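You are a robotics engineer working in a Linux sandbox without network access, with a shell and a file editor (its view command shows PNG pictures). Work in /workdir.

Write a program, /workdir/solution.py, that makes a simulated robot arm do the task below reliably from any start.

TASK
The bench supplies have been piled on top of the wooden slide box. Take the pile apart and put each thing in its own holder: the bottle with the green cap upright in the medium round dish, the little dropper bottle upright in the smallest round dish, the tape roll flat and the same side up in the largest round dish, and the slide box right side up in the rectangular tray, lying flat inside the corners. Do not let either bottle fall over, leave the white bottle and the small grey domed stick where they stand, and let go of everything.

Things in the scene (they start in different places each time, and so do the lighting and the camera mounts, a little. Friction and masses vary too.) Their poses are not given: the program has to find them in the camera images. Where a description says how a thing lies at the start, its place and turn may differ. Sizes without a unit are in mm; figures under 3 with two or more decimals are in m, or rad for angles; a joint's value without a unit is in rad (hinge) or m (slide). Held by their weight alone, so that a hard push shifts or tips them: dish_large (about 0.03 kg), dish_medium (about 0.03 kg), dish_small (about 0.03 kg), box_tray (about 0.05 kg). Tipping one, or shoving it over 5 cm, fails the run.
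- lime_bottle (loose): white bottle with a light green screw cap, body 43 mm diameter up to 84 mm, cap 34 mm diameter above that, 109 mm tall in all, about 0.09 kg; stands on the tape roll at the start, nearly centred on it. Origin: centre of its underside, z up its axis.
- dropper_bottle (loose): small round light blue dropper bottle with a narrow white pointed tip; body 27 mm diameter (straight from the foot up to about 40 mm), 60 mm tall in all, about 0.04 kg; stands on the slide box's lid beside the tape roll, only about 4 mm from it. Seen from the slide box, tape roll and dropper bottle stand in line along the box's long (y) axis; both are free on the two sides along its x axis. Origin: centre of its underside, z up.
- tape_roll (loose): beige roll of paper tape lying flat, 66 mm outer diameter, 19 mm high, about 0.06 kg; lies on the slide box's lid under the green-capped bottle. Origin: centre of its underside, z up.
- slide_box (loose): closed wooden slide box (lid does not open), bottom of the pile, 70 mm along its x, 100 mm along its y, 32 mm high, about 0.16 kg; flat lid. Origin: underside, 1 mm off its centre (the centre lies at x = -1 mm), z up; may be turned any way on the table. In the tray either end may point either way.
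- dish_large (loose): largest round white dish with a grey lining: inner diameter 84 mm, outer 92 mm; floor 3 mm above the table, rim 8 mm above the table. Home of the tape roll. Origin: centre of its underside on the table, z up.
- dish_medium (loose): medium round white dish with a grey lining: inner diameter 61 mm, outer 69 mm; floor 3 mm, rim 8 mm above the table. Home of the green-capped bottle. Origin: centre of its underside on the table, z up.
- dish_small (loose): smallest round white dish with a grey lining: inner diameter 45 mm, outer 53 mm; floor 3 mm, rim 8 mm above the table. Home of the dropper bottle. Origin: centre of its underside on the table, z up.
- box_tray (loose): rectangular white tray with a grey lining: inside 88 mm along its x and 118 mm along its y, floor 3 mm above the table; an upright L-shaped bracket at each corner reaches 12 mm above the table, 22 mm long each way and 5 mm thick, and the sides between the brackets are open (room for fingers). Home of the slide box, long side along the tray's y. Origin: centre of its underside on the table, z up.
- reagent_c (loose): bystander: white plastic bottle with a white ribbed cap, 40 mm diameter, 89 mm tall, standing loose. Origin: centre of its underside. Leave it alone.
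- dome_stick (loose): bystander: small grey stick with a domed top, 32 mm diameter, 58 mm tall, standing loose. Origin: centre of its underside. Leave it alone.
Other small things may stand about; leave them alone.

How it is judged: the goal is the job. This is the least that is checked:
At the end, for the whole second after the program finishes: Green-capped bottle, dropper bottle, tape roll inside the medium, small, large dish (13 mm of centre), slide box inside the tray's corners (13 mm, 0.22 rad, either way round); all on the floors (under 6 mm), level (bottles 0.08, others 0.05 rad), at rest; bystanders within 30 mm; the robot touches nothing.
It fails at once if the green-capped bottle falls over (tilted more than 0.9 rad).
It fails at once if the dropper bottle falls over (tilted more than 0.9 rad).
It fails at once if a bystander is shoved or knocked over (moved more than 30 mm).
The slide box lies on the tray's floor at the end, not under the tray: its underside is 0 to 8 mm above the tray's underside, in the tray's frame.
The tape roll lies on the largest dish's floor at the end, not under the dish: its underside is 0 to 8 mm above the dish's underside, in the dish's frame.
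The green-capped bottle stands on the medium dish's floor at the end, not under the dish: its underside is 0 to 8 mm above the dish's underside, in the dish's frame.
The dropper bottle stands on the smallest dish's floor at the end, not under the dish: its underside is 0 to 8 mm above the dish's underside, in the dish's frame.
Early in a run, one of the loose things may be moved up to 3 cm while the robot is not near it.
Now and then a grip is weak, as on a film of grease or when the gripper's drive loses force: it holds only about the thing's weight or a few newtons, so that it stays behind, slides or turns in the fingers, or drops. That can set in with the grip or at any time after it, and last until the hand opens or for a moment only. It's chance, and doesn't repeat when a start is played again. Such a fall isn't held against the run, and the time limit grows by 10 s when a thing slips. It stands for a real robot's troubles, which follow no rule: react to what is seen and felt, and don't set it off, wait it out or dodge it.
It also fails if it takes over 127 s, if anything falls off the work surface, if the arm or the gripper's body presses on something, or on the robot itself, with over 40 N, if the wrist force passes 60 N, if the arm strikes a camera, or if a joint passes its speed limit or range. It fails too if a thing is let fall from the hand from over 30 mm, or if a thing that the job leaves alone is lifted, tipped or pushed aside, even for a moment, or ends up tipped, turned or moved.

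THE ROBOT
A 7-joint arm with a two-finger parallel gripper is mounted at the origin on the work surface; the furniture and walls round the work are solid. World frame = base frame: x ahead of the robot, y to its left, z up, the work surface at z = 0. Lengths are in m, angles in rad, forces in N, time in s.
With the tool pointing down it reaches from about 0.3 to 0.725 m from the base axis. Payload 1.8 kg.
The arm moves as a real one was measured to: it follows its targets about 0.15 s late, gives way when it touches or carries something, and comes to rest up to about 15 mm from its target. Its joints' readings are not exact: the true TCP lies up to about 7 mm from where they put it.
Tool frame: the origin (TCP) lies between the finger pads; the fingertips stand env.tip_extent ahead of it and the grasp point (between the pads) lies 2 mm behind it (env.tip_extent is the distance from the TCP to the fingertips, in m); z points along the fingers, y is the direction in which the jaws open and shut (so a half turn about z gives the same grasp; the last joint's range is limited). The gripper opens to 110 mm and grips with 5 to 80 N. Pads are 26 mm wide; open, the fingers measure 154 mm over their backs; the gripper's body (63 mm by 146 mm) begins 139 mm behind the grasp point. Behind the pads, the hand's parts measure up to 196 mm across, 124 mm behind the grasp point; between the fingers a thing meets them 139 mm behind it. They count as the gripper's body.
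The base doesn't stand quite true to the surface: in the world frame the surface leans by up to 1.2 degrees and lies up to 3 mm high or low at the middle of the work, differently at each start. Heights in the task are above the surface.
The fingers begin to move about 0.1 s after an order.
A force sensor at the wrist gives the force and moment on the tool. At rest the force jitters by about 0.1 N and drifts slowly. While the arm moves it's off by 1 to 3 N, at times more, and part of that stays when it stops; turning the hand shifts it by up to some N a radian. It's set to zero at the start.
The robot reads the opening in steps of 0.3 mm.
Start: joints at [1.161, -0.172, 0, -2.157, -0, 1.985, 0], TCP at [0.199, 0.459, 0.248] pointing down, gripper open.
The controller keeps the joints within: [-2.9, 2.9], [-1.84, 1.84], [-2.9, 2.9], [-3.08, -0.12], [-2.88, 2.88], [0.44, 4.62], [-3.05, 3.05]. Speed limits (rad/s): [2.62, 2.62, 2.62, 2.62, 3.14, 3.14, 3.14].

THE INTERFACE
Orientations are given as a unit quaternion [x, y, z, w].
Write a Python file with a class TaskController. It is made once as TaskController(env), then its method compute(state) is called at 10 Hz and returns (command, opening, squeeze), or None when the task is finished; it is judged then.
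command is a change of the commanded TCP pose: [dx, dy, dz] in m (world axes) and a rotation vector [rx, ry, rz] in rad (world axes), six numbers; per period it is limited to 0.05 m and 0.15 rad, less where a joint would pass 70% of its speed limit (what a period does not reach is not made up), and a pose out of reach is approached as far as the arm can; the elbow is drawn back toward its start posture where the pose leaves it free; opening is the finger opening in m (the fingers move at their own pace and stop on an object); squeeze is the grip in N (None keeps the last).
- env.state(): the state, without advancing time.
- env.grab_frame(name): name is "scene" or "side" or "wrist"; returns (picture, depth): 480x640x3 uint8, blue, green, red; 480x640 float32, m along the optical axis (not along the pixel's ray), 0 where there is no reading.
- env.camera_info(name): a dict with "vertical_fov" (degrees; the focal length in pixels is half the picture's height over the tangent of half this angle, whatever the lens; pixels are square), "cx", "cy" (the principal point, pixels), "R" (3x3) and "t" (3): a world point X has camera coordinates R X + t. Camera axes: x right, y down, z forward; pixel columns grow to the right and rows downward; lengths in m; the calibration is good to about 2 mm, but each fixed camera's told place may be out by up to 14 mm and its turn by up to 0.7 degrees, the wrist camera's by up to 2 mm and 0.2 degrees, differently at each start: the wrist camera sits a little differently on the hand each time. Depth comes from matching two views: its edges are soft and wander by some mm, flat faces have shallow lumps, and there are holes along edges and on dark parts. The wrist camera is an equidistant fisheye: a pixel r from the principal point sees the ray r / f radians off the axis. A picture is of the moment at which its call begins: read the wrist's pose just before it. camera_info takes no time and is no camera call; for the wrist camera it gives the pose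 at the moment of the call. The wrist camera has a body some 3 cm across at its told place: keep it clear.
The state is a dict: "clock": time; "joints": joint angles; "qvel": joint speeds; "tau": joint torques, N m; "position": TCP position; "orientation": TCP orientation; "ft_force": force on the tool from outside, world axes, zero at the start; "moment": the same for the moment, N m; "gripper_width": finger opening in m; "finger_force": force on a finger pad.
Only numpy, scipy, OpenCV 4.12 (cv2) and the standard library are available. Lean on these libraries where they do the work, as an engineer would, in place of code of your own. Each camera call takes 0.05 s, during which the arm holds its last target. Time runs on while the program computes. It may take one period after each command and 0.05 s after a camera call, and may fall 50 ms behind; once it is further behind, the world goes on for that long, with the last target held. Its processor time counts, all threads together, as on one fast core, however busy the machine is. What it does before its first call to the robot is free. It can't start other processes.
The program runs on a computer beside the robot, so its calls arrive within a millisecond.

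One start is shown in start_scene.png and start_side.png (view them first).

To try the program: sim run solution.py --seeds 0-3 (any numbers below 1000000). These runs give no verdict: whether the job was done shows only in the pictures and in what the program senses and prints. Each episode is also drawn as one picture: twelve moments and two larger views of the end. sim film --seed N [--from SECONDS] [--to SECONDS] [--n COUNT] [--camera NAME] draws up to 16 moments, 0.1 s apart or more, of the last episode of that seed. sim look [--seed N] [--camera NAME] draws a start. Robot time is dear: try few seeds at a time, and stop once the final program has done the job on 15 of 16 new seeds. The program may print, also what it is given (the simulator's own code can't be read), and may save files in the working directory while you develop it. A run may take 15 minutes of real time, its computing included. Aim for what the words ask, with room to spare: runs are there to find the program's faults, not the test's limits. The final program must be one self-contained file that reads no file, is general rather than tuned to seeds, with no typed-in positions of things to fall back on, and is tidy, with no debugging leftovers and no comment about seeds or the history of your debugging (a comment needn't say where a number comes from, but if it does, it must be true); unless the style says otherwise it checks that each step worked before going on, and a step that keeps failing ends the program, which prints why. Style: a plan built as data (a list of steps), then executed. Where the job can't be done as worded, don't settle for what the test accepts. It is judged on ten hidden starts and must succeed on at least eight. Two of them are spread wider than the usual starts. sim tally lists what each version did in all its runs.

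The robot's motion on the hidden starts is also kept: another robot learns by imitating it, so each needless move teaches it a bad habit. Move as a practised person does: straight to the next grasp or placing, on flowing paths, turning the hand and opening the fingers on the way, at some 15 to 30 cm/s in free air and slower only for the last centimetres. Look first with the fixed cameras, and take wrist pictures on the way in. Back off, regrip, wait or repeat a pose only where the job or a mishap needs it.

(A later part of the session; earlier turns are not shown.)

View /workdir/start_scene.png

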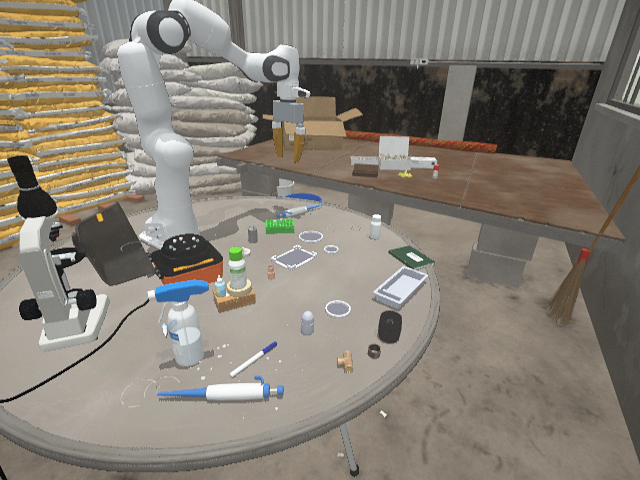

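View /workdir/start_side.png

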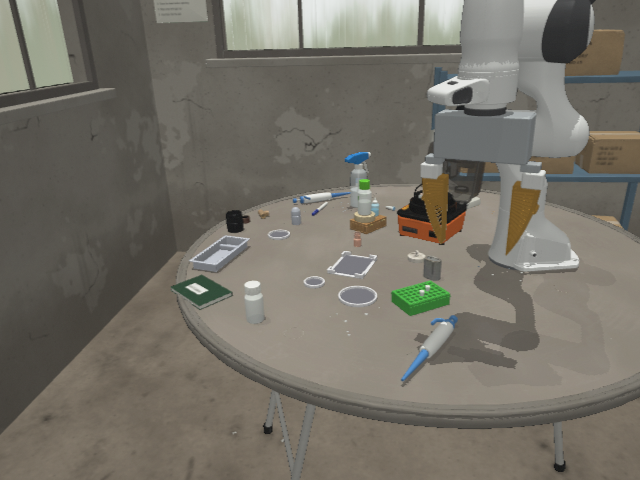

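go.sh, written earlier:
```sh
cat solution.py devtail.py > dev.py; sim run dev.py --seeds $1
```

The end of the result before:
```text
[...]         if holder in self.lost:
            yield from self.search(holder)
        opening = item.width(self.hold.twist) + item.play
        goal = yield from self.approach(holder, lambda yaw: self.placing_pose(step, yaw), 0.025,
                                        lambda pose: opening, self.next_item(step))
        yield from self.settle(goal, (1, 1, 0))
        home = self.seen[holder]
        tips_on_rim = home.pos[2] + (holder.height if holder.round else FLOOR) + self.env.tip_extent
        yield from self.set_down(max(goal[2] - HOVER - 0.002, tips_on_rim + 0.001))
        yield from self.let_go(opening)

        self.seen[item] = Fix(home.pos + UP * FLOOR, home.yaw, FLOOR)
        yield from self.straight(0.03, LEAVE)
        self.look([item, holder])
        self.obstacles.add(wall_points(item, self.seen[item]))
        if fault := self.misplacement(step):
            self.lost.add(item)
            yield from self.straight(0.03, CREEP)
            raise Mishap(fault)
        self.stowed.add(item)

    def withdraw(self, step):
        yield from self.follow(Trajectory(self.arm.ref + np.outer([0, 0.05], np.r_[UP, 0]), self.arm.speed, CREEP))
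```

```bash
cd /workdir && cat solution.py | head -520
```

```bash
cd /workdir && cat solution.py | tail -n +521; cat go.sh devtail.py
```

```text
"""Take the pile of bench supplies apart and put each thing in its own holder.

The fixed cameras give the rough layout; wrist pictures taken on the way in refine it.
Things are found by matching their known outlines against colour ratios, which shadows
do not change.  PLAN lists the steps; each step is a generator of robot commands that
checks its own result and raises Mishap when it did not work.
"""
from collections import Counter
from dataclasses import dataclass
from functools import lru_cache
from typing import Callable

import cv2
import numpy as np
from scipy.ndimage import gaussian_filter1d
from scipy.spatial import ConvexHull
from scipy.spatial.transform import Rotation

cv2.setNumThreads(1)

PERIOD = 0.1          # s between commands
LAG = 0.125           # s by which the arm follows its target once friction is made up for
SERVO_GAIN = 0.25     # share of the tracking error made up each period
CRUISE = 0.27         # m/s in free air
CREEP = 0.025         # m/s just before a contact
LEAVE = 0.12          # m/s when rising from a grasp or a placing
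ACCEL = 0.6           # m/s^2
TURN_RADIUS = 0.22    # m of path that one radian of hand turn counts for
HEADROOM = 0.03       # m kept above whatever the hand passes over
SQUEEZE = 30.0        # N
FIRM_SQUEEZE = 60.0   # N once a grip has shown itself weak
MAX_OPENING = 0.11    # m
TOUCH_FORCE = 2.5     # N that tell a thing has been set down
BUMP_FORCE = 14.0     # N that tell the hand has run into something
GRASP_PLAY = 0.024    # m by which the jaws are wider than a thing when they come down on it
HOVER = 0.007         # m above its resting place from which a load creeps down
FLOOR = 0.003         # m, a holder's floor above the table
REACH = (0.26, 0.78)  # m from the base axis within which things are looked for
MIDDLE = np.array([np.mean(REACH), 0.0])
ANYWHERE = 0.55       # m from MIDDLE that cover that reach
MAX_TRIES = 5         # per step
MAX_CORRECTION = np.array([0.012, 0.012, 0.012, 0.08])  # per period, of a path under way
UP = np.array([0.0, 0.0, 1.0])


# ---------------------------------------------------------------- the things and the plan

@dataclass(frozen=True)
class Thing:
    """A thing's size, and the upright prism of one colour by which it is recognised."""
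    name: str
    size: tuple             # footprint: (diameter,) or (short side, long side)
    height: float
    colour: Callable        # test on log(blue/red), log(green/red), both relative to the table
    mark: tuple = None      # the coloured prism's footprint, if not the whole size
    span: tuple = None      # its lowest and highest level, if not the whole height
    grip: float = None      # TCP height above the underside when gripped; None for holders
    play: float = 0.016     # by how much the jaws are wider than it when they let go

    @property
    def round(self):
        return len(self.size) == 1

    @property
    def levels(self):
        return self.span or (0.0, self.height)

    @property
    def flat_topped(self):
        return self.levels[1] == self.height

    def width(self, twist):
        """Its size between the jaws when its long side is turned by twist from the hand's x."""
        return self.size[-1] if abs(np.sin(twist)) > 0.7 else self.size[0]


def is_lime(blue, green):
    return (green > 0.25) & (blue < -0.15)


def is_light_blue(blue, green):
    return (blue > 0.3) & (green > 0.17)


def is_beige(blue, green):
    return (blue > -0.3) & (blue < -0.08) & (green < 0.1)


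def is_wood(blue, green):
    return (blue < -0.27) & (green < 0.0)


def is_white_or_grey(blue, green):
    return (blue > 0.06) & (blue < 0.4) & (green < 0.25)


LIME = Thing("green-capped bottle", (0.043,), 0.109, is_lime, (0.031,), (0.089, 0.109), grip=0.060)
DROPPER = Thing("dropper bottle", (0.027,), 0.060, is_light_blue, (0.026,), (0.025, 0.040), grip=0.029)
TAPE = Thing("tape roll", (0.066,), 0.019, is_beige, grip=0.024, play=0.008)
BOX = Thing("slide box", (0.070, 0.100), 0.032, is_wood, (0.067, 0.099), grip=0.024)
SMALL_DISH = Thing("small dish", (0.053,), 0.008, is_white_or_grey)
MEDIUM_DISH = Thing("medium dish", (0.069,), 0.008, is_white_or_grey)
LARGE_DISH = Thing("large dish", (0.092,), 0.008, is_white_or_grey)
TRAY = Thing("tray", (0.098, 0.128), 0.012, is_white_or_grey, span=(0.0, 0.006))

ITEMS = (LIME, DROPPER, TAPE, BOX)
HOLDERS = (TRAY, LARGE_DISH, MEDIUM_DISH, SMALL_DISH)


@dataclass(frozen=True)
class Step:
    action: str
    item: Thing = None
    holder: Thing = None

    def __str__(self):
        return f"{self.action} the {self.item.name}" if self.item else self.action


PLAN = [
    Step("survey"),
    Step("pick", LIME, MEDIUM_DISH), Step("place", LIME, MEDIUM_DISH),
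    Step("pick", DROPPER, SMALL_DISH), Step("place", DROPPER, SMALL_DISH),
    Step("pick", TAPE, LARGE_DISH), Step("place", TAPE, LARGE_DISH),
    Step("pick", BOX, TRAY), Step("place", BOX, TRAY),
    Step("withdraw"),
]


class Mishap(Exception):
    """A step did not work."""


class Hopeless(Mishap):
    """A step did not work, and trying it again would not help."""


# ---------------------------------------------------------------- geometry

@dataclass
class Fix:
    """Where a thing was seen."""
    pos: np.ndarray         # centre of its underside
    yaw: float = 0.0        # direction of its long side
    level: float = 0.0      # height of its underside above the table
    score: float = 0.0
    time: float = -np.inf   # when the wrist camera saw it there

    @property
    def confirmed(self):
        return np.isfinite(self.time)


def wrap(angle, period=2 * np.pi):
    return (angle + period / 2) % period - period / 2


def turned(xy, yaw):
    c, s = np.cos(yaw), np.sin(yaw)
    return xy @ np.array([[c, s], [-s, c]])


def outline(size, yaw):
    if len(size) == 1:
        a = np.linspace(0, 2 * np.pi, 32, endpoint=False)
        return np.c_[np.cos(a), np.sin(a)] * size[0] / 2
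    return turned(np.array([[1, 1], [-1, 1], [-1, -1], [1, -1]]) * size[::-1] / 2, yaw)


def rectangle_gap(xy, half_x, half_y):
    """Signed distance of points from a rectangle centred on the origin."""
    dx, dy = np.abs(xy[..., 0]) - half_x, np.abs(xy[..., 1]) - half_y
    return np.hypot(np.maximum(dx, 0), np.maximum(dy, 0)) + np.minimum(np.maximum(dx, dy), 0)


def footprint_gap(xy, thing, yaw):
    """Signed distance of points, given relative to a thing's centre, from its footprint."""
    if thing.round:
        return np.linalg.norm(xy, axis=-1) - thing.size[0] / 2
    return rectangle_gap(turned(xy, -yaw), thing.size[1] / 2, thing.size[0] / 2)


def hand_rotation(yaw, normal, lean=0.0):
    """The hand pointing along -normal, camera side (tool x) towards yaw, leaning about its y."""
    return Rotation.from_rotvec(np.cross(UP, normal)) * Rotation.from_euler("yxz", [lean, np.pi, yaw])


def hand_yaw(rotation):
    x = rotation.as_matrix()[:, 0]
    return np.arctan2(x[1], x[0])


def fit_plane(points, height, bands):
    """(a, b, c) of z = a x + b y + c through the points that lie within ever narrower bands."""
    a = np.c_[points[:, :2], np.ones(len(points))]
    plane = np.array([0.0, 0.0, height])
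    for band in bands:
        near = np.abs(a @ plane - points[:, 2]) < band
        if near.sum() < 30:
            return None
        plane = np.linalg.lstsq(a[near], points[near, 2], rcond=None)[0]
    return plane


def plane_normal(plane):
    n = np.array([-plane[0], -plane[1], 1.0])
    return n / np.linalg.norm(n)


def within(points, xy, radius):
    return points[np.linalg.norm(points[:, :2] - xy, axis=1) < radius]


def grow(mask, pixels):
    return cv2.dilate(mask.view(np.uint8), np.ones((2 * pixels + 1,) * 2, np.uint8)).view(bool)


# ---------------------------------------------------------------- seeing

LOG = np.log(np.arange(256, dtype=np.float32) + 2)


@lru_cache(maxsize=None)
def pixel_rays(focal, cx, cy, fisheye):
    """Each pixel's ray, scaled to unit depth."""
    u, v = np.meshgrid((np.arange(640) - cx) / focal, (np.arange(480) - cy) / focal)
    angle = np.maximum(np.hypot(u, v), 1e-9)
    scale = np.tan(angle) / angle if fisheye else 1.0
    return np.dstack([u * scale, v * scale, np.ones_like(u)]).astype(np.float32)


class View:
    """One picture, with each pixel's place, height above the table and colour ratios."""

    def __init__(self, picture, depth, camera, state, wrist):
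        self.wrist, self.time = wrist, state["clock"]
        self.tcp, self.rotation = state["position"], Rotation.from_quat(state["orientation"])
        self.R, self.t = np.asarray(camera["R"]), np.asarray(camera["t"])
        self.eye = -self.R.T @ self.t
        self.focal = 240 / np.tan(np.radians(camera["vertical_fov"]) / 2)
        self.centre = np.array([camera["cx"], camera["cy"]])
        self.tolerance = 0.007 if wrist else 0.014

        self.depth = depth = np.where(depth > 0, depth, cv2.medianBlur(depth, 3))
        local = pixel_rays(self.focal, *self.centre, wrist) * depth[..., None]
        self.points = cv2.transform(local, np.c_[self.R.T, self.eye])
        self.valid = depth > 0
        self.plane = self._fit_table()
        self.normal = plane_normal(self.plane)
        self.height = cv2.transform(self.points, np.array([[*-self.plane[:2], 1, -self.plane[2]]]))

        b, g, r = (cv2.LUT(channel, LOG) for channel in cv2.split(picture))
        self.blue, self.green = b - r, g - r
        table = (self.valid & (np.abs(self.height) < 0.004))[::6, ::6]
        self.blue -= np.median(self.blue[::6, ::6][table])
        self.green -= np.median(self.green[::6, ::6][table])
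        self.hand = self._hand_mask(state["gripper_width"])

    def _fit_table(self):
        """The table as z = a x + b y + c."""
        p = self.points[::6, ::6][self.valid[::6, ::6]].astype(float)
        p = p[np.abs(p[:, 2]) < 0.06]
        p = within(p, self.tcp[:2], 0.3) if self.wrist else within(p, MIDDLE, 0.4)
        bands = (0.02, 0.01, 0.005, 0.003, 0.002 if self.wrist else 0.003)
        plane = fit_plane(p, np.median(p[:, 2]), bands) if len(p) else None
        if plane is None:
            raise Mishap("the table is not in view")
        return plane

    def _hand_mask(self, opening):
        to_tool = self.rotation.as_matrix().T
        x, y, z = cv2.split(cv2.transform(self.points, np.c_[to_tool, -to_tool @ self.tcp]))
        x, y = np.abs(x), np.abs(y)
        if not self.wrist:
            return grow(self.valid & (x < 0.06) & (y < 0.13) & (z < 0.05), 2)
        fingers = (x < 0.016) & (y > opening / 2 + 0.001) & (y < opening / 2 + 0.012 - 0.3 * z) & (z < 0.018)
        body = (x < 0.04) & (y < 0.11) & (z < -0.095)
        return grow((self.valid & (fingers | body)) | ((self.blue < -0.85) & (self.green < 0)), 3)

    def at_level(self, xy, level):
        """The points at a height above the table."""
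        return np.concatenate([xy, (xy @ self.plane[:2] + self.plane[2] + level)[..., None]], axis=-1)

    def project(self, points):
        """Pixels and depths of world points."""
        p = points @ self.R.T + self.t
        depth = np.maximum(p[..., 2], 1e-6)
        uv = p[..., :2] / depth[..., None]
        if self.wrist:
            r = np.maximum(np.linalg.norm(uv, axis=-1, keepdims=True), 1e-9)
            uv = uv * np.arctan(r) / r
        return uv * self.focal + self.centre, depth

    def shows(self, point):
        (u, v), _ = self.project(point)
        return 0 < u < 640 and 0 < v < 480

    def spots(self, item, near, radius):
        """Rough (centre, underside level) of the largest patches that may be the upright item."""
        mask = item.colour(self.blue, self.green) & self.valid & ~self.hand & (self.height > 0.01)
        mask = cv2.erode(mask.view(np.uint8), np.ones((3, 3), np.uint8))
        rows, cols = np.nonzero(mask)
        inside = np.linalg.norm(self.points[rows, cols, :2] - near, axis=1) < radius
        mask[rows[~inside], cols[~inside]] = 0
        rows, cols = rows[inside], cols[inside]
        labels = cv2.connectedComponents(mask)[1][rows, cols]
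        found = []
        for label, count in Counter(labels.tolist()).most_common(4):
            patch = rows[labels == label], cols[labels == label]
            level = float(np.percentile(self.height[patch], 80)) - item.levels[1]
            if count >= (40 if self.wrist else 8) and level > -self.tolerance:
                found.append((np.median(self.points[patch][:, :2], axis=0).astype(float), level))
        return found

    def is_bare(self, thing, fix):
        """Whether nothing tall stands on a thing's place."""
        tall = self.points[self.valid & (self.height > 0.04)][:, :2] - fix.pos[:2]
        return np.count_nonzero(footprint_gap(tall, thing, fix.yaw) < 0.008) < 25

    def top_normal(self, item, fix):
        """The normal of an item's flat top, or None."""
        top = fix.pos + self.normal * item.height
        p = self.points[::2, ::2][(item.colour(self.blue, self.green) & self.valid & ~self.hand)[::2, ::2]] - top
        p = p[(footprint_gap(p[:, :2], item, fix.yaw) < -0.005) & (np.abs(p[:, 2]) < 0.03)]
        plane = fit_plane(p, 0.0, (0.004, 0.003, 0.002, 0.001, 0.001))
        return None if plane is None else plane_normal(plane)

    def _evidence(self, thing, level):
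        """Per pixel: +1 for the thing's colour, -1 for anything else, 0 where the view is blocked."""
        low, high = level + np.array(thing.levels)
        coloured = thing.colour(self.blue, self.green) & ~(self.valid & (self.height < low - self.tolerance))
        evidence = np.where(coloured, np.float32(1), np.float32(-1))
        in_front = self.valid & (self.height > high + self.tolerance + 0.004)
        evidence[grow(in_front, 3 if self.wrist else 1) | self.hand] = 0
        return evidence

    def _template(self, thing, xy, level, yaw, cell):
        """The silhouette on the plane of the prism's top: a band of +1 inside and -1 outside."""
        low, high = level + np.array(thing.levels)
        top = outline(np.array(thing.mark or thing.size) - cell, yaw)  # drawing adds half a cell all round
        eye_height = self.eye[2] - self.at_level(xy, 0.0)[2]
        foot = top + (self.eye[:2] - xy - top) * (high - low) / (eye_height - low)
        corners = np.vstack([top, foot]) / cell
        band = int(round((0.004 if thing.grip else 0.007) / cell)) or 1
        half = int(np.abs(corners).max()) + band + 2
        shape = np.zeros((2 * half + 1,) * 2, np.uint8)
        hull = cv2.convexHull(np.round((corners + half) * 16).astype(np.int32))
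        cv2.fillConvexPoly(shape, hull, 1, shift=4)
        disc = cv2.getStructuringElement(cv2.MORPH_ELLIPSE, (2 * band + 1,) * 2)
        inner, outer = shape - cv2.erode(shape, disc), cv2.dilate(shape, disc) - shape
        return (inner / inner.sum() - outer / outer.sum()).astype(np.float32)

    def _scan(self, thing, evidence, xy, level, yaws, radius, cell):
        """Best (score, share of the outline in view, centre, yaw) within a radius of xy, or None.

        Both bands must fit in part: bare table alone would satisfy the outer one."""
        templates = [self._template(thing, xy, level, yaw, cell) for yaw in yaws]
        shift, half = int(radius / cell), max(len(t) for t in templates) // 2
        axis = np.arange(-shift - half, shift + half + 1) * cell
        grid = np.dstack(np.meshgrid(axis, axis)) + xy
        pixels, _ = self.project(self.at_level(grid, level + thing.levels[1]))
        flat = cv2.remap(evidence, pixels.astype(np.float32), None, cv2.INTER_LINEAR)
        centres = grid[half:-half, half:-half]
        distance = np.linalg.norm(centres, axis=-1)
        in_reach = (distance > REACH[0]) & (distance < REACH[1])
        best, least = None, 0.15 if radius < 0.1 else 0.0
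        for yaw, template in zip(yaws, templates):
            template = np.pad(template, half - len(template) // 2)
            inner, outer = (cv2.matchTemplate(flat, band, cv2.TM_CCORR)
                            for band in (np.maximum(template, 0), np.minimum(template, 0)))
            scores = np.where(in_reach & (np.minimum(inner, outer) > least), (inner + outer) / 2, 0)
            _, score, _, (i, j) = cv2.minMaxLoc(scores)
            if score > (best[0] if best else 0):
                seen = np.abs(template[flat[j:j + 2 * half + 1, i:i + 2 * half + 1] != 0]).sum() / 2
                best = (score, seen, centres[j, i], yaw)
        return best

    def match(self, thing, xy, level, radius, yaw):
        """Find a thing's outline within a radius of xy; None unless enough of it shows and fits."""
        evidence = self._evidence(thing, level)
        yaws = np.radians(np.arange(0, 180, 9)) if yaw is None else yaw + np.radians(np.arange(-18, 19, 9))
        for cell in (0.003 if radius > 0.1 else 0.002, 0.001):
            best = self._scan(thing, evidence, xy, level, [0.0] if thing.round else yaws, radius, cell)
            if not best:
                return None
            score, seen, xy, yaw = best
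            radius, yaws = 0.005, yaw + np.radians(np.arange(-6, 7, 1.5))
        if seen < 0.28 or score < (0.6 if self.wrist else 0.5) * seen:
            return None
        pos = self.at_level(xy, level + thing.levels[1]) - self.normal * thing.levels[1]
        return Fix(pos, yaw, level, score, self.time if self.wrist else -np.inf)

    def find(self, thing, xy, radius, yaw=None):
        """A holder on the table, or an upright item at any height, near xy and (if given) near yaw."""
        if thing.grip is None:
            return self.match(thing, xy, 0.0, radius, yaw)
        half = thing.size[-1] / 2
        return best_fix(self.match(thing, centre, level, half + 0.005, yaw)
                        for centre, level in self.spots(thing, xy, radius + half))


def best_fix(fixes, least_score=0.0):
    return max((f for f in fixes if f and f.score > least_score), key=lambda f: f.score, default=None)


class Obstacles:
    """Points of everything that stands up from the table, kept current by the wrist pictures."""

    def __init__(self):
        self.points = np.zeros((0, 3))

    def update(self, view, hold=None):
        """Forget what the view sees through and add what it shows, the hand and its load apart."""
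        depth = np.where(view.valid, view.depth, np.float32(0))
        kernel = np.ones((3, 3), np.uint8)
        nearest, farthest = cv2.erode(depth, kernel), cv2.dilate(depth, kernel)
        if view.wrist and len(self.points):
            pixels, distance = view.project(self.points)
            u, v = np.round(np.clip(pixels, -1, 1000)).astype(int).T
            inside = (u >= 0) & (u < 640) & (v >= 0) & (v < 480)
            seen_through = np.zeros(len(u), bool)
            seen_through[inside] = nearest[v[inside], u[inside]] > distance[inside] + 0.008
            self.points = self.points[~seen_through]
        smooth = (nearest > 0) & (farthest - nearest < (0.012 if view.wrist else 0.025))
        solid = smooth & ~view.hand & (view.height > np.maximum(0.009, 0.02 * depth))
        stride = 2 if view.wrist else 1
        p = view.points[::stride, ::stride][solid[::stride, ::stride]].astype(float)
        if not view.wrist:
            p[:, 2] = view.height[solid]
        q = view.rotation.inv().apply(p - view.tcp)
        own = (rectangle_gap(q, 0.013, 0.1) < 0.02) & (q[:, 2] < 0.03)
        if hold:
            own |= ((footprint_gap(q[:, :2] - hold.offset[:2], hold.item, -hold.twist) < 0.02)
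                    & (q[:, 2] < hold.offset[2] + 0.012))
        p = p[~own]
        distance = np.linalg.norm(p[:, :2], axis=1)
        self.add(p[(distance > 0.2) & (distance < REACH[1] + 0.15) & (p[:, 0] > 0) & (p[:, 2] < 0.3)])

    def add(self, points):
        points = np.vstack([points, self.points])
        cells = np.floor(points / (0.004, 0.004, 0.008)).astype(np.int64) @ (1, 1 << 12, 1 << 24)
        self.points = points[np.unique(cells, return_index=True)[1]]


def outside(points, thing, fix, margin):
    """The points that do not belong to a thing."""
    p = points - fix.pos
    return points[(footprint_gap(p[:, :2], thing, fix.yaw) > margin) | (p[:, 2] < 0.004)]


def wall_points(thing, fix):
    """Points on a thing's upright sides."""
    rim = outline(thing.size, fix.yaw)
    if not thing.round:
        rim = np.vstack([np.linspace(a, b, 15) for a, b in zip(rim, np.roll(rim, 1, axis=0))])
    return np.vstack([np.c_[rim, np.full(len(rim), h)] + fix.pos for h in np.arange(thing.height, 0.005, -0.01)])


# ---------------------------------------------------------------- paths

def hand_gap(points, tcp, yaw, inner, opening):
    """Distance between points (two strays apart) and the hand coming straight down on tcp.

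    The jaws sweep everything between the widths inner and opening."""
    p = points - tcp
    p = p[p[:, 2] > -0.017]
    xy, z = turned(p[:, :2], -yaw), p[:, 2]
    back = opening / 2 + np.interp(z, [-0.017, 0.01, 0.07, 0.1], [0.016, 0.022, 0.036, 0.044])
    fingers = rectangle_gap(np.c_[xy[:, 0], np.abs(xy[:, 1]) - (back + inner / 2) / 2],
                            0.013, (back - inner / 2) / 2)
    body = rectangle_gap(xy[z > 0.11], 0.032, 0.098)
    wrist = np.linalg.norm(xy[z > 0.17], axis=1) - 0.095
    return np.partition(np.concatenate([fingers, body, wrist, np.ones(3)]), 2)[2]


def passing_height(points, xy, yaw, opening, hold):
    """Lowest TCP height at which the hand, and its load, pass safely over the points."""
    p = turned(points[:, :2] - xy, -yaw)
    z, side = points[:, 2], 0.025
    needed = [z[rectangle_gap(p, 0.013, opening / 2 + 0.03) < side] + 0.017,
              z[rectangle_gap(p, 0.05, 0.1) < side] - 0.08]
    if hold:
        needed.append(z[footprint_gap(p, hold.item, hold.twist) < side] + hold.offset[2])
    return np.concatenate(needed + [[0.0]]).max() + HEADROOM


def taut_path(start, goal, heights):
    """Poses (x, y, z, yaw): straight up, the shortest way over the heights, straight down."""
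    share = np.linspace(0, 1, len(heights))
    hull = ConvexHull(np.r_[np.c_[share, heights], [[0, -1], [1, -1]]])
    knots = np.sort(hull.vertices[hull.vertices < len(heights)])
    over = start + share[knots, None] * (goal - start)
    over[:, 2] = heights[knots]
    return np.vstack([start, over, goal])


class Trajectory:
    """A polyline of poses with its corners rounded, timed within the speed limits."""

    def __init__(self, corners, start_speed, end_speed, top_speed=CRUISE):
        metric = np.array([1, 1, 1, TURN_RADIUS])
        along = np.r_[0, np.cumsum(np.linalg.norm(np.diff(corners, axis=0) * metric, axis=1) + 1e-7)]
        samples = np.linspace(0, along[-1], max(int(along[-1] / 0.002), 8))
        poses = np.column_stack([np.interp(samples, along, c) for c in corners.T])
        padded = np.pad(poses, ((50, 50), (0, 0)), "reflect", reflect_type="odd")
        self.poses = gaussian_filter1d(padded, 10, axis=0)[50:-50]

        moves = np.diff(self.poses, axis=0) * metric
        lengths = np.linalg.norm(moves, axis=1) + 1e-9
        bend = np.linalg.norm(np.gradient(moves / lengths[:, None], axis=0), axis=1) / lengths
        left = np.cumsum(lengths[::-1])[::-1] - lengths / 2
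        speed = np.minimum(top_speed, np.sqrt(1.5 * ACCEL / (bend + 1e-6)))
        speed = np.minimum(speed, end_speed + 3.0 * left)
        speed[0] = min(speed[0], np.sqrt(start_speed ** 2 + ACCEL * lengths[0] / 2))
        for i in range(1, len(speed)):
            speed[i] = min(speed[i], np.sqrt(speed[i - 1] ** 2 + 2 * ACCEL * lengths[i]))
        for i in range(len(speed) - 2, -1, -1):
            speed[i] = min(speed[i], np.sqrt(speed[i + 1] ** 2 + 2 * ACCEL * lengths[i]))
        self.times = np.r_[0, np.cumsum(lengths / speed)]
        self.duration = max(round(self.times[-1] / PERIOD), 1) * PERIOD
```

```text
        self.times *= self.duration / self.times[-1]
        self.left = np.r_[np.cumsum(lengths[::-1])[::-1], 0]

    def pose(self, time):
        return np.array([np.interp(time, self.times, c) for c in self.poses.T])

    def remaining(self, time):
        return np.interp(time, self.times, self.left)


# ---------------------------------------------------------------- the arm

# Modified Denavit-Hartenberg (a, d, alpha) of the links, and the flange's and TCP's distance from the last.
LINKS = [(0, 0.333, 0), (0, 0, -np.pi / 2), (0, 0.316, np.pi / 2), (0.0825, 0, np.pi / 2),
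         (-0.0825, 0.384, -np.pi / 2), (0, 0, np.pi / 2), (0.088, 0, np.pi / 2)]
FLANGE, TOOL = 0.107, 0.3313
# The arm's give, as springs at the joints and at the flange, and the joint friction to make up for.
JOINT_STIFFNESS = np.diag([40.0, 30, 50, 25, 35, 25, 10])
FLANGE_STIFFNESS = np.diag([750.0, 750, 750, 15, 15, 15])
FRICTION = np.array([0.6, 0.95, 0.6, 0.95, 0.65, 0.8, 0.35])


def jacobians(joints):
    """The Jacobians at the flange and at the TCP."""
    rotation, origin, axes, origins = Rotation.identity(), np.zeros(3), [], []
    for (a, d, alpha), angle in zip(LINKS, joints):
        origin = origin + rotation.apply([a, -d * np.sin(alpha), d * np.cos(alpha)])
        rotation = rotation * Rotation.from_euler("XZ", [alpha, angle])
        axes.append(rotation.apply(UP))
        origins.append(origin)
    return [np.c_[np.cross(axes, origin + length * axes[-1] - origins), axes].T for length in (FLANGE, TOOL)]


def friction_offset(state, twist):
    """The offset of the commanded pose that overcomes the joints' friction for a wanted TCP twist."""
    flange, tool = jacobians(state["joints"])
    inverse = np.linalg.pinv(tool, rcond=0.01)
    speeds = inverse @ twist + (np.eye(7) - inverse @ tool) @ state["qvel"]
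    stiffness = flange.T @ FLANGE_STIFFNESS @ flange + JOINT_STIFFNESS
    return tool @ np.linalg.solve(stiffness, FRICTION * np.clip(speeds / 0.015, -1, 1))


class Arm:
    """Keeps the measured pose on a reference pose (x, y, z, yaw), square to the table."""

    def __init__(self, state):
        self.state = state
        self.rotation = Rotation.from_quat(state["orientation"])
        self.ref = np.r_[state["position"], hand_yaw(self.rotation)]
        self.normal, self.table_normal = UP, UP
        self.lean, self.wanted_lean = 0.0, 0.0
        self.history = [(state["clock"], self.ref)]
        self.speed = 0.0
        self.pace, self.offset = np.zeros(6), np.zeros(6)
        self.opening = state["gripper_width"]
        self.squeeze = SQUEEZE

    @property
    def position(self):
        return self.state["position"]

    @property
    def orientation(self):
        return Rotation.from_quat(self.state["orientation"])

    @property
    def width(self):
        return self.state["gripper_width"]

    @property
    def force(self):
        return self.state["ft_force"]

    def command(self, ref, now, servo):
        """The command that moves the reference on to ref; servo weighs the feedback along x, y, z."""
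        times, refs = zip(*self.history)
        due = np.array([np.interp(self.state["clock"] - LAG, times, c) for c in np.array(refs).T])
        twist = hand_rotation(due[3], self.normal, self.lean) * self.orientation.inv()
        error = np.r_[np.clip(due[:3] - self.position, -0.01, 0.01) * servo,
                      np.clip(twist.as_rotvec(), -0.03, 0.03) * max(servo)]

        self.normal = self.normal + 0.3 * (self.table_normal - self.normal)
        self.lean += np.clip(0.5 * (self.wanted_lean - self.lean), -0.06, 0.06)
        rotation = hand_rotation(ref[3], self.normal, self.lean)
        step = np.r_[ref[:3] - self.ref[:3], (rotation * self.rotation.inv()).as_rotvec()]
        offset = friction_offset(self.state, step / PERIOD + 2.5 * error)
        # Along an axis on which the arm is moving fast the error is mostly lag, so it is trusted less.
        self.pace = np.maximum(np.abs(step) / PERIOD / np.repeat([0.07, 0.3], 3), 0.5 * self.pace)
        command = step + offset - self.offset + SERVO_GAIN / (1 + self.pace ** 2) * error

        self.speed = np.linalg.norm(step[:3]) / PERIOD
        self.history = self.history[-8:] + [(now, self.ref), (now + PERIOD - 1e-3, ref)]
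        self.ref, self.rotation, self.offset = ref, rotation, offset
        return command, self.opening, self.squeeze


# ---------------------------------------------------------------- the task

@dataclass
class Hold:
    """An item in the hand."""
    item: Thing
    offset: np.ndarray      # its underside's centre in the tool frame
    up: np.ndarray          # its axis in the tool frame
    twist: float            # its yaw less the hand's
    width: float            # the jaws' opening at the last look
    first_hang: float       # how far below the TCP its underside was when gripped

    @property
    def slid(self):
        return self.offset[2] - self.first_hang


class TaskController:
    def __init__(self, env):
        self.env = env
        self.arm = Arm(env.state())
        self.obstacles = Obstacles()
        self.seen = {}          # thing -> its latest Fix
        self.lost = set()       # things that have to be searched for
        self.stowed = set()
        self.hold = None
        self.program = self.execute(PLAN)

    def compute(self, state):
        self.arm.state = state
        return next(self.program, None)

    def execute(self, plan):
        """Run the steps in order; after a mishap go back to the step that mends it."""
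        tries, index = Counter(), 0
        while index < len(plan):
            step = plan[index]
            try:
                if step.item not in self.stowed:
                    yield from getattr(self, step.action)(step)
                index += 1
            except Mishap as mishap:
                tries[step] += 1
                print(f"{self.now:.1f} s, {step}: {mishap}")
                if tries[step] >= MAX_TRIES or isinstance(mishap, Hopeless):
                    print(f"Giving up on '{step}' after {tries[step]} failure(s): {mishap}")
                    return
                if step.action == "place" and not self.hold:
                    index = plan.index(Step("pick", step.item, step.holder))
        print("Everything is in its holder.")

    @property
    def now(self):
        return self.env.state()["clock"]

    # ------------------------------------------------------------ looking

    def view(self, name):
        camera, state = self.env.camera_info(name), self.env.state()
        return View(*self.env.grab_frame(name), camera, state, name == "wrist")

    def look(self, things):
        """Take a wrist picture; update the load, the obstacles and the things given."""
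        view = self.view("wrist")
        self.arm.table_normal = view.normal
        if self.hold:
            self.watch_load(view)
        self.obstacles.update(view, self.hold)
        waiting = [s.holder for s in PLAN if s.action == "place" and s.item not in self.stowed]
        for thing in dict.fromkeys(things + waiting):
            if thing not in self.lost:
                self.track(thing, view, 0.0 if thing in things else 0.55)
            elif thing in things:
                self.recover(thing, [view])
        return view

    def track(self, thing, view, least_score):
        """Update a thing's fix.  A part of a rectangle fits two ways, so a known yaw is relied on."""
        last = self.seen[thing]
        if not view.shows(last.pos + UP * thing.height):
            return
        yaw = last.yaw
        if thing.grip and not thing.round and not last.confirmed:
            yaw, least_score = None, 0.42
        fix = view.find(thing, last.pos[:2], 0.08 if thing.grip else 0.06, yaw)
        self.seen[thing] = best_fix([fix], least_score) or last

    def recover(self, thing, views):
        """Look for a lost thing all over the views; only a good match will do."""
        near = self.seen[thing].pos[:2] if thing.grip else MIDDLE
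        fixes = [view.find(thing, near, ANYWHERE) for view in views]
        fixes = [f for f, view in zip(fixes, views) if f and (thing.grip or view.wrist or view.is_bare(thing, f))]
        fix = best_fix(fixes, 0.46)
        if fix:
            agreeing = [f.pos for f in fixes if np.linalg.norm(f.pos[:2] - fix.pos[:2]) < 0.05]
            fix.pos = np.mean(agreeing, axis=0)
            if not fix.confirmed:
                fix.pos[2] = fix.level
            self.seen[thing] = fix
            self.lost.discard(thing)

    def watch_load(self, view):
        """Measure how the item sits in the hand, and lean the hand if it has turned in the fingers."""
        hold, yaw, to_tool = self.hold, hand_yaw(view.rotation), view.rotation.inv()
        hold.width = self.arm.width
        expected = view.tcp + view.rotation.apply(hold.offset + hold.up * hold.item.levels[1])
        fix = view.find(hold.item, expected[:2], 0.025, yaw + hold.twist)
        if not fix:
            return
        normal = view.top_normal(hold.item, fix) if hold.item.flat_topped else None
        if normal is not None and abs(to_tool.apply(normal)[0] - hold.up[0]) > 0.06:
            lean = np.clip(np.arcsin(to_tool.apply(normal)[0]), -0.45, 0.45)
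            hold.up, self.arm.wanted_lean = np.array([np.sin(lean), 0, -np.cos(lean)]), lean
        top = hold.item.levels[1]
        hold.offset = to_tool.apply(fix.pos + view.normal * top - view.tcp) - hold.up * top
        if not hold.item.round:
            hold.twist += wrap(fix.yaw - yaw - hold.twist, np.pi)

    def search(self, thing):
        """Find a lost thing: from here, with the fixed cameras, then from above the work."""
        self.look([thing])
        if thing in self.lost:
            self.recover(thing, [self.view("scene"), self.view("side")])
        here = np.arctan2(self.arm.ref[1], self.arm.ref[0])
        vantages = [np.r_[self.arm.ref[:2], 0.2, self.arm.ref[3]]] if thing.grip else []
        vantages += [np.r_[turned(MIDDLE - (0.04, 0), bearing), 0.27, bearing]
                     for bearing in sorted((-0.4, 0.15, 0.7), key=lambda b: abs(b - here))]
        for vantage in vantages:
            if thing not in self.lost:
                return
            yield from self.follow(self.route(vantage, 0.0, 0.0, self.arm.opening))
            self.look([thing])
        if thing in self.lost:
            raise Hopeless(f"the {thing.name} is nowhere to be seen" + (" upright" if thing.grip else ""))

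    def misplacement(self, step):
        """What is wrong with the item's place in its holder, or None."""
        fix, home = self.seen[step.item], self.seen.get(step.holder)
        if not home or not fix.confirmed:
            return "it cannot be seen in its holder"
        off = np.linalg.norm(fix.pos[:2] - home.pos[:2])
        askew = 0.0 if step.item.round else abs(wrap(fix.yaw - home.yaw, np.pi))
        if off > 0.008 or askew > 0.12 or abs(fix.level - FLOOR) > 0.003:
            return (f"it is {off * 1000:.0f} mm off centre, {askew:.2f} rad askew "
                    f"and {fix.level * 1000:.0f} mm above the table")
        return None

    # ------------------------------------------------------------ moving

    def tick(self, ref=None, servo=(1.0, 1.0, 1.0)):
        """One period of motion, keeping an eye on the grip."""
        arm = self.arm
        yield arm.command(arm.ref if ref is None else ref, self.now, servo)
        if not self.hold:
            return
        item = self.hold.item
        if arm.width < 0.003:
            self.seen[item] = Fix(arm.position * (1, 1, 0))
            self.lost.add(item)
            yield from self.let_go(item.size[0] + 0.03)
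            yield from self.straight(0.04, CREEP)
            raise Mishap("it slipped out of the fingers")
        if self.grip_is_weak():
            arm.squeeze = FIRM_SQUEEZE

    def grip_is_weak(self):
        return self.arm.state["finger_force"] < 0.7 * SQUEEZE or self.hold.slid > 0.004

    def let_go(self, opening):
        arm = self.arm
        self.hold, arm.opening, arm.squeeze = None, min(opening, MAX_OPENING), SQUEEZE
        for _ in range(8):
            yield from self.tick(servo=(0, 0, 0))
            if arm.width > arm.opening - 0.004:
                break
        arm.wanted_lean = 0.0

    def follow(self, path, until=lambda: False):
        for time in np.arange(PERIOD, path.duration + 1e-6, PERIOD):
            if until():
                break
            yield from self.tick(path.pose(time))

    def straight(self, rise, end_speed, until=lambda: False):
        """Move along the table's normal."""
        goal = self.arm.ref + np.r_[self.arm.normal * rise, 0]
        yield from self.follow(Trajectory(np.array([self.arm.ref, goal]), 0.0, end_speed, 0.18), until)

    def settle(self, goal, axes):
        for _ in range(6):
            if np.linalg.norm((goal[:3] - self.arm.position) * axes) < 0.003:
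                break
            yield from self.tick(goal)

    def route(self, goal, rise, drop, opening):
        """A trajectory over the obstacles that rises at least by rise and ends with a drop."""
        start = self.arm.ref
        span = np.linalg.norm(goal[:2] - start[:2])
        if span < 0.006 and abs(goal[3] - start[3]) < 0.1:
            return Trajectory(np.array([start, goal]), 0.0, CREEP)
        points = within(self.obstacles.points, (start[:2] + goal[:2]) / 2, span / 2 + 0.15)
        poses = np.linspace(start, goal, 8 + int(span / 0.02))
        heights = np.array([passing_height(points, p[:2], p[3], opening, self.hold) for p in poses])
        heights[0] = max(heights[0], start[2] + rise)
        heights[-1] = max(heights[-1], goal[2] + drop)
        return Trajectory(taut_path(start, goal, heights), self.arm.speed, CREEP)

    def approach(self, target, aim, gate, opening, others):
        """Travel to the pose that aim gives, looking on the way and following what is seen.

        The last stretch, of length gate, is entered only once the wrist camera has seen the target."""
        arm, began = self.arm, self.now
        goal = planned = aim(None)
        drop, widest = gate + 0.035, max(opening(goal), arm.opening)
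        path = self.route(planned, 0.02 if arm.speed > 0.05 else 0.0, drop, widest)
        correction, rest_force = np.zeros(4), arm.force
        time, since_look, waited = 0.0, 0 if path.remaining(0) > drop else 3, 0
        while time < path.duration - 1e-6:
            left = path.remaining(time)
            since_look += 1
            unseen = self.seen[target].time < began
            pause = 2 if unseen and left < drop + 0.05 else 3
            due = since_look >= pause and (left > gate - 0.01 or unseen) and (left < 0.42 or self.hold)
            if due or (self.hold and abs(arm.width - self.hold.width) > 0.003):
                self.look([target] + others)
                goal, since_look = aim(goal[3]), 0
                if np.linalg.norm((goal - planned) / (0.02, 0.02, 0.012, 0.2)) > 1 and (left > 0.1 or waited):
                    planned, correction, time = goal, np.zeros(4), 0.0
                    path = self.route(planned, 0.0, np.clip(arm.ref[2] - goal[2], gate, drop), widest)
            error = goal - planned - correction
            correction = correction + np.clip(0.6 * error, -MAX_CORRECTION, MAX_CORRECTION)

            seen = self.seen[target].time >= began or (self.hold and waited > 4 and self.seen[target].confirmed)
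            if path.remaining(time + PERIOD) > gate or (seen and np.linalg.norm(error * (1, 1, 0, 0.05)) < 0.006):
                time += PERIOD
            elif (waited := waited + 1) > 12:
                self.lost.add(target)
                raise Mishap(f"the {target.name} is not where it was expected")
            if not self.hold and (time > 0.4 or left < gate + 0.05):
                arm.opening = opening(goal)
            yield from self.tick(path.pose(time) + correction)
            if np.linalg.norm(arm.force - rest_force) > BUMP_FORCE:
                yield from self.straight(0.05, CREEP)
                raise Mishap("the hand ran into something")
            rest_force = 0.8 * rest_force + 0.2 * arm.force
        return goal

    def set_down(self, lowest):
        """Creep down until the load is felt to rest, or until the TCP is at the height lowest.

        In a weak grip the load slides up the fingers without being felt; hence the limit."""
        arm, forces = self.arm, [self.arm.force[2]]
        while arm.ref[2] > lowest - 0.008 and arm.position[2] > lowest + CREEP * PERIOD / 2:
            yield from self.tick(arm.ref - np.r_[arm.normal * CREEP * PERIOD, 0], servo=(1, 1, 0))
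            if arm.force[2] - np.median(forces) > TOUCH_FORCE:
                break
            forces.append(arm.force[2])
        yield from self.tick(np.r_[arm.ref[:2], max(arm.position[2] - 0.001, lowest), arm.ref[3]], servo=(0, 0, 0))

    # ------------------------------------------------------------ choosing grasps

    def choose_yaw(self, yaws, tcp, gap, current, extra_cost=lambda yaw: 0.0):
        """The hand's yaw that best trades room for the fingers against turning.

        A yaw chosen before (current) is kept unless it has turned out to be cramped."""
        bearing = np.arctan2(tcp[1], tcp[0])
        reference = self.arm.ref[3] if current is None else current
        if yaws is None:
            yaws = reference + np.radians(np.arange(0, 360, 10))
        gaps = {yaw: gap(yaw) for yaw in bearing + wrap(yaws - bearing) if abs(yaw - bearing) < 2.4}

        def cost(yaw):
            cramped = max(0.0, 0.02 - gaps[yaw]) / 0.005 + max(0.0, 0.004 - gaps[yaw]) / 0.001
            return cramped + abs(yaw - reference) + max(0.0, abs(yaw - bearing) - 1.2) + extra_cost(yaw)

        best, same = min(gaps, key=cost), min(gaps, key=lambda yaw: abs(yaw - reference))
        keep = current is not None and gaps[same] > min(0.007, gaps[best] - 0.003)
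        return same if keep else best

    def around(self, holder):
        """The obstacles that stand near a holder."""
        home = self.seen[holder]
        return outside(within(self.obstacles.points, home.pos[:2], 0.17), holder, home, 0.004)

    def grasp_pose(self, step, current):
        item, fix, home = step.item, self.seen[step.item], self.seen.get(step.holder)
        tcp = fix.pos + self.arm.table_normal * item.grip
        rims = [wall_points(h, self.seen[h]) for h in HOLDERS if h.round and h in self.seen]
        points = outside(self.obstacles.points, item, fix, 0.15 * item.size[0] if fix.confirmed else 0.03)
        near = within(np.vstack([points] + rims), tcp[:2], 0.17)
        near_home = outside(self.around(step.holder), item, fix, 0.01) if home else None

        def gap(yaw):
            width = item.width(fix.yaw - yaw)
            room = hand_gap(near, tcp, yaw, width + 0.012, min(width + GRASP_PLAY, MAX_OPENING))
            if home and not item.round:
                there = home.pos + UP * (FLOOR + item.grip)
                room = min(room, hand_gap(near_home, there, yaw - fix.yaw + home.yaw,
                                          width, min(width + item.play, MAX_OPENING)))
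            return room

        yaws = None if item.round else fix.yaw + np.arange(4) * np.pi / 2
        lengthwise = lambda yaw: 3.5 * (item.width(fix.yaw - yaw) > item.size[0])
        return np.r_[tcp, self.choose_yaw(yaws, tcp, gap, current, lengthwise)]

    def placing_pose(self, step, current):
        """The pose that holds the load HOVER above its holder's floor."""
        hold, home, normal = self.hold, self.seen[step.holder], self.arm.table_normal
        rest = home.pos + normal * FLOOR
        tcp, width = rest + UP * hold.offset[2], step.item.width(hold.twist)
        opening = min(width + step.item.play, MAX_OPENING)
        near = self.around(step.holder)
        yaws = None if step.item.round else home.yaw - hold.twist + np.array([0, np.pi])
        yaw = self.choose_yaw(yaws, tcp, lambda y: hand_gap(near, tcp, y, width, opening), current)
        return np.r_[rest + normal * HOVER - hand_rotation(yaw, normal, self.arm.wanted_lean).apply(hold.offset), yaw]

    def next_item(self, step):
        return [item for item in ITEMS if item is not step.item and item not in self.stowed][:1]

    # ------------------------------------------------------------ the steps

    def survey(self, step):
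        """Find the holders and the pile with the fixed cameras."""
        views = [self.view("scene"), self.view("side")]
        self.lost.update(HOLDERS)
        for holder in HOLDERS:
            self.recover(holder, views)
        on_pile = BOX.height + TAPE.height
        caps = [next((c for c, level in view.spots(LIME, MIDDLE, ANYWHERE) if abs(level - on_pile) < 0.03), None)
                for view in views]
        if all(cap is None for cap in caps):
            yield from self.tick()
            raise Mishap(f"the {LIME.name} is not in sight")
        xy = np.mean([cap for cap in caps if cap is not None], axis=0)
        for item, level in ((BOX, 0.0), (TAPE, BOX.height), (DROPPER, BOX.height), (LIME, on_pile)):
            self.seen[item] = Fix(np.r_[xy, level], level=level)
        for view, cap in zip(views, caps):
            self.obstacles.update(view)
            for centre, _ in view.spots(DROPPER, cap, 0.08)[:1] if cap is not None else []:
                self.seen[DROPPER].pos[:2] = xy + centre - cap

    def pick(self, step):
        item, arm = step.item, self.arm
        if item in self.lost:
            yield from self.search(item)
            if not self.misplacement(step):
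                self.stowed.add(item)
                return

        def width(pose):
            return item.width(self.seen[item].yaw - pose[3])

        def opening(pose):
            return min(width(pose) + GRASP_PLAY, MAX_OPENING)

        gate = item.height - item.grip + self.env.tip_extent + 0.01
        goal = yield from self.approach(item, lambda yaw: self.grasp_pose(step, yaw), gate, opening,
                                        [step.holder] + self.next_item(step))
        yield from self.settle(goal, (1, 1, 1))

        arm.opening = width(goal) + 0.004
        yield from self.tick(goal)
        arm.opening = 0.0
        for _ in range(8):
            before = arm.width
            yield from self.tick(goal, servo=(0, 0, 0))
            if abs(before - arm.width) < 0.001 and arm.state["finger_force"] > 0.5:
                break
        closed = arm.width
        if not -0.008 < closed - width(goal) < 0.004:
            yield from self.let_go(opening(goal))
            raise Mishap(f"the fingers closed to {closed * 1000:.0f} mm")

        fix, to_tool = self.seen[item], arm.orientation.inv()
        offset = to_tool.apply(fix.pos - arm.position) * (1, 0, 1)
        twist = 0.0 if item.round else wrap(fix.yaw - goal[3], np.pi)
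        self.hold = Hold(item, offset, to_tool.apply(arm.table_normal), twist, closed, offset[2])
        self.obstacles.points = outside(self.obstacles.points, item, fix, 0.008)
        yield from self.straight(0.04, LEAVE, until=self.grip_is_weak)
        if not self.grip_is_weak():
            self.look([])
        if self.grip_is_weak():
            yield from self.put_back(fix, opening(goal))
            raise Mishap("the grip was weak")

    def put_back(self, fix, opening):
        """Set the load down again where it has just been lifted from, and let go."""
        arm, item = self.arm, self.hold.item
        if arm.ref[2] > fix.pos[2] + self.hold.first_hang + 0.007:
            yield from self.tick()
            yield from self.tick()
            self.look([])
            resting = fix.pos[2] + self.hold.offset[2]
            if arm.ref[2] > resting + HOVER + 0.002:
                yield from self.straight(resting + HOVER - arm.ref[2], CREEP)
            yield from self.set_down(resting - 0.001)
        yield from self.let_go(opening)
        self.obstacles.add(wall_points(item, fix))

    def place(self, step):
        item, holder = step.item, step.holder
        if holder in self.lost:
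            yield from self.search(holder)
        opening = item.width(self.hold.twist) + item.play
        goal = yield from self.approach(holder, lambda yaw: self.placing_pose(step, yaw), 0.025,
                                        lambda pose: opening, self.next_item(step))
        yield from self.settle(goal, (1, 1, 0))
        home = self.seen[holder]
        tips_on_rim = home.pos[2] + (holder.height if holder.round else FLOOR) + self.env.tip_extent
        yield from self.set_down(max(goal[2] - HOVER - 0.002, tips_on_rim + 0.001))
        yield from self.let_go(opening)

        self.seen[item] = Fix(home.pos + UP * FLOOR, home.yaw, FLOOR)
        yield from self.straight(0.03, LEAVE)
        self.look([item, holder])
        self.obstacles.add(wall_points(item, self.seen[item]))
        if fault := self.misplacement(step):
            self.lost.add(item)
            yield from self.straight(0.03, CREEP)
            raise Mishap(fault)
        self.stowed.add(item)

    def withdraw(self, step):
        yield from self.follow(Trajectory(self.arm.ref + np.outer([0, 0.05], np.r_[UP, 0]), self.arm.speed, CREEP))
cat solution.py devtail.py > dev.py; sim run dev.py --seeds $1


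# ======== development logging
import pickle as _pk, os as _os, time as _tm
_Base = TaskController
class TaskController(_Base):
    def __init__(s, env):
        import hashlib
        s.dir = 'log/%s' % hashlib.md5(np.asarray(env.camera_info('scene')['t']).tobytes()).hexdigest()[:6]
        _os.makedirs(s.dir, exist_ok=True)
        for f in _os.listdir(s.dir): _os.remove(s.dir + '/' + f)
        print('LOG', s.dir)
        s.f = open(s.dir + '/log.txt', 'w', buffering=1); s.k = 0
        np.set_printoptions(precision=1, suppress=True, linewidth=200)
        super().__init__(env)
    def view(s, name):
        camera, state = s.env.camera_info(name), s.env.state()
        p, z = s.env.grab_frame(name)
        _pk.dump((p, z.astype('f4'), camera, state, name == 'wrist'), open('%s/f%03d.pkl' % (s.dir, s.k), 'wb'))
        s.f.write('  FRAME %d %s %.2f\n' % (s.k, name, state['clock'])); s.k += 1
        return View(p, z, camera, state, name == 'wrist')
    def look(s, things, *a, **k):
        t = _tm.process_time(); v = super().look(things, *a, **k)
        for th in things:
            f = s.seen.get(th)
            if f: s.f.write('    SEE %s %s %s yaw %.2f lvl %.1f sc %.2f\n' % (th.name, 'new' if f.time == v.time else 'OLD', f.pos * 1e3, f.yaw, f.level * 1e3, f.score))
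        if s.hold: s.f.write('    HOLD %s tw %.3f %s\n' % (s.hold.offset * 1e3, s.hold.twist, (s.hold.up*1e3).round()))
        s.f.write('    cpu %.3f obst %d\n' % (_tm.process_time() - t, len(s.obstacles.points)))
        return v
    def choose_yaw(s, yaws, tcp, gap, *a):
        y = super().choose_yaw(yaws, tcp, gap, *a); s.gap = gap(y); s.f.write('    YAW %.2f gap %.1f\n' % (y, s.gap * 1e3)); return y
    def route(s, *a):
        p = super().route(*a); s.routes = getattr(s, 'routes', 0) + 1; s.top = p.poses[:, 2].max(); s.f.write('    ROUTE top %.0f T %.1f\n' % (s.top * 1e3, p.duration)); return p
    def pick(s, step):
        s.f.write('STEP %s\n' % step); s.routes = 0; yield from super().pick(step); s.pk = 'pick: gap %.0f routes %d top %.0f tw %.1f' % (s.gap * 1e3, s.routes, s.top * 1e3, s.hold.twist if s.hold else 9); s.routes = 0
    def place(s, step):
        s.f.write('STEP %s\n' % step); yield from super().place(step)
        f, h = s.seen[step.item], s.seen[step.holder]
        print('%.1f placed %s off %.1f lvl %.1f dyaw %.3f' % (s.now, step.item.name, np.linalg.norm(f.pos[:2] - h.pos[:2]) * 1e3, f.level * 1e3, 0 if step.item.round else wrap(f.yaw - h.yaw, np.pi)), '|', s.pk, '| place: gap %.0f routes %d top %.0f' % (s.gap * 1e3, s.routes, s.top * 1e3))
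    def compute(s, st):
        a = s.arm; R = Rotation.from_quat(st['orientation'])
        s.f.write('%.2f ref %s %.2f err %s tilt %s F %s w %.1f ff %.1f\n' % (st['clock'], a.ref[:3] * 1e3, a.ref[3], (st['position'] - a.ref[:3]) * 1e3, ((R * a.rotation.inv()).as_rotvec() * 1e3).round(), st['ft_force'], st['gripper_width'] * 1e3, st['finger_force']))
        return super().compute(st)
```

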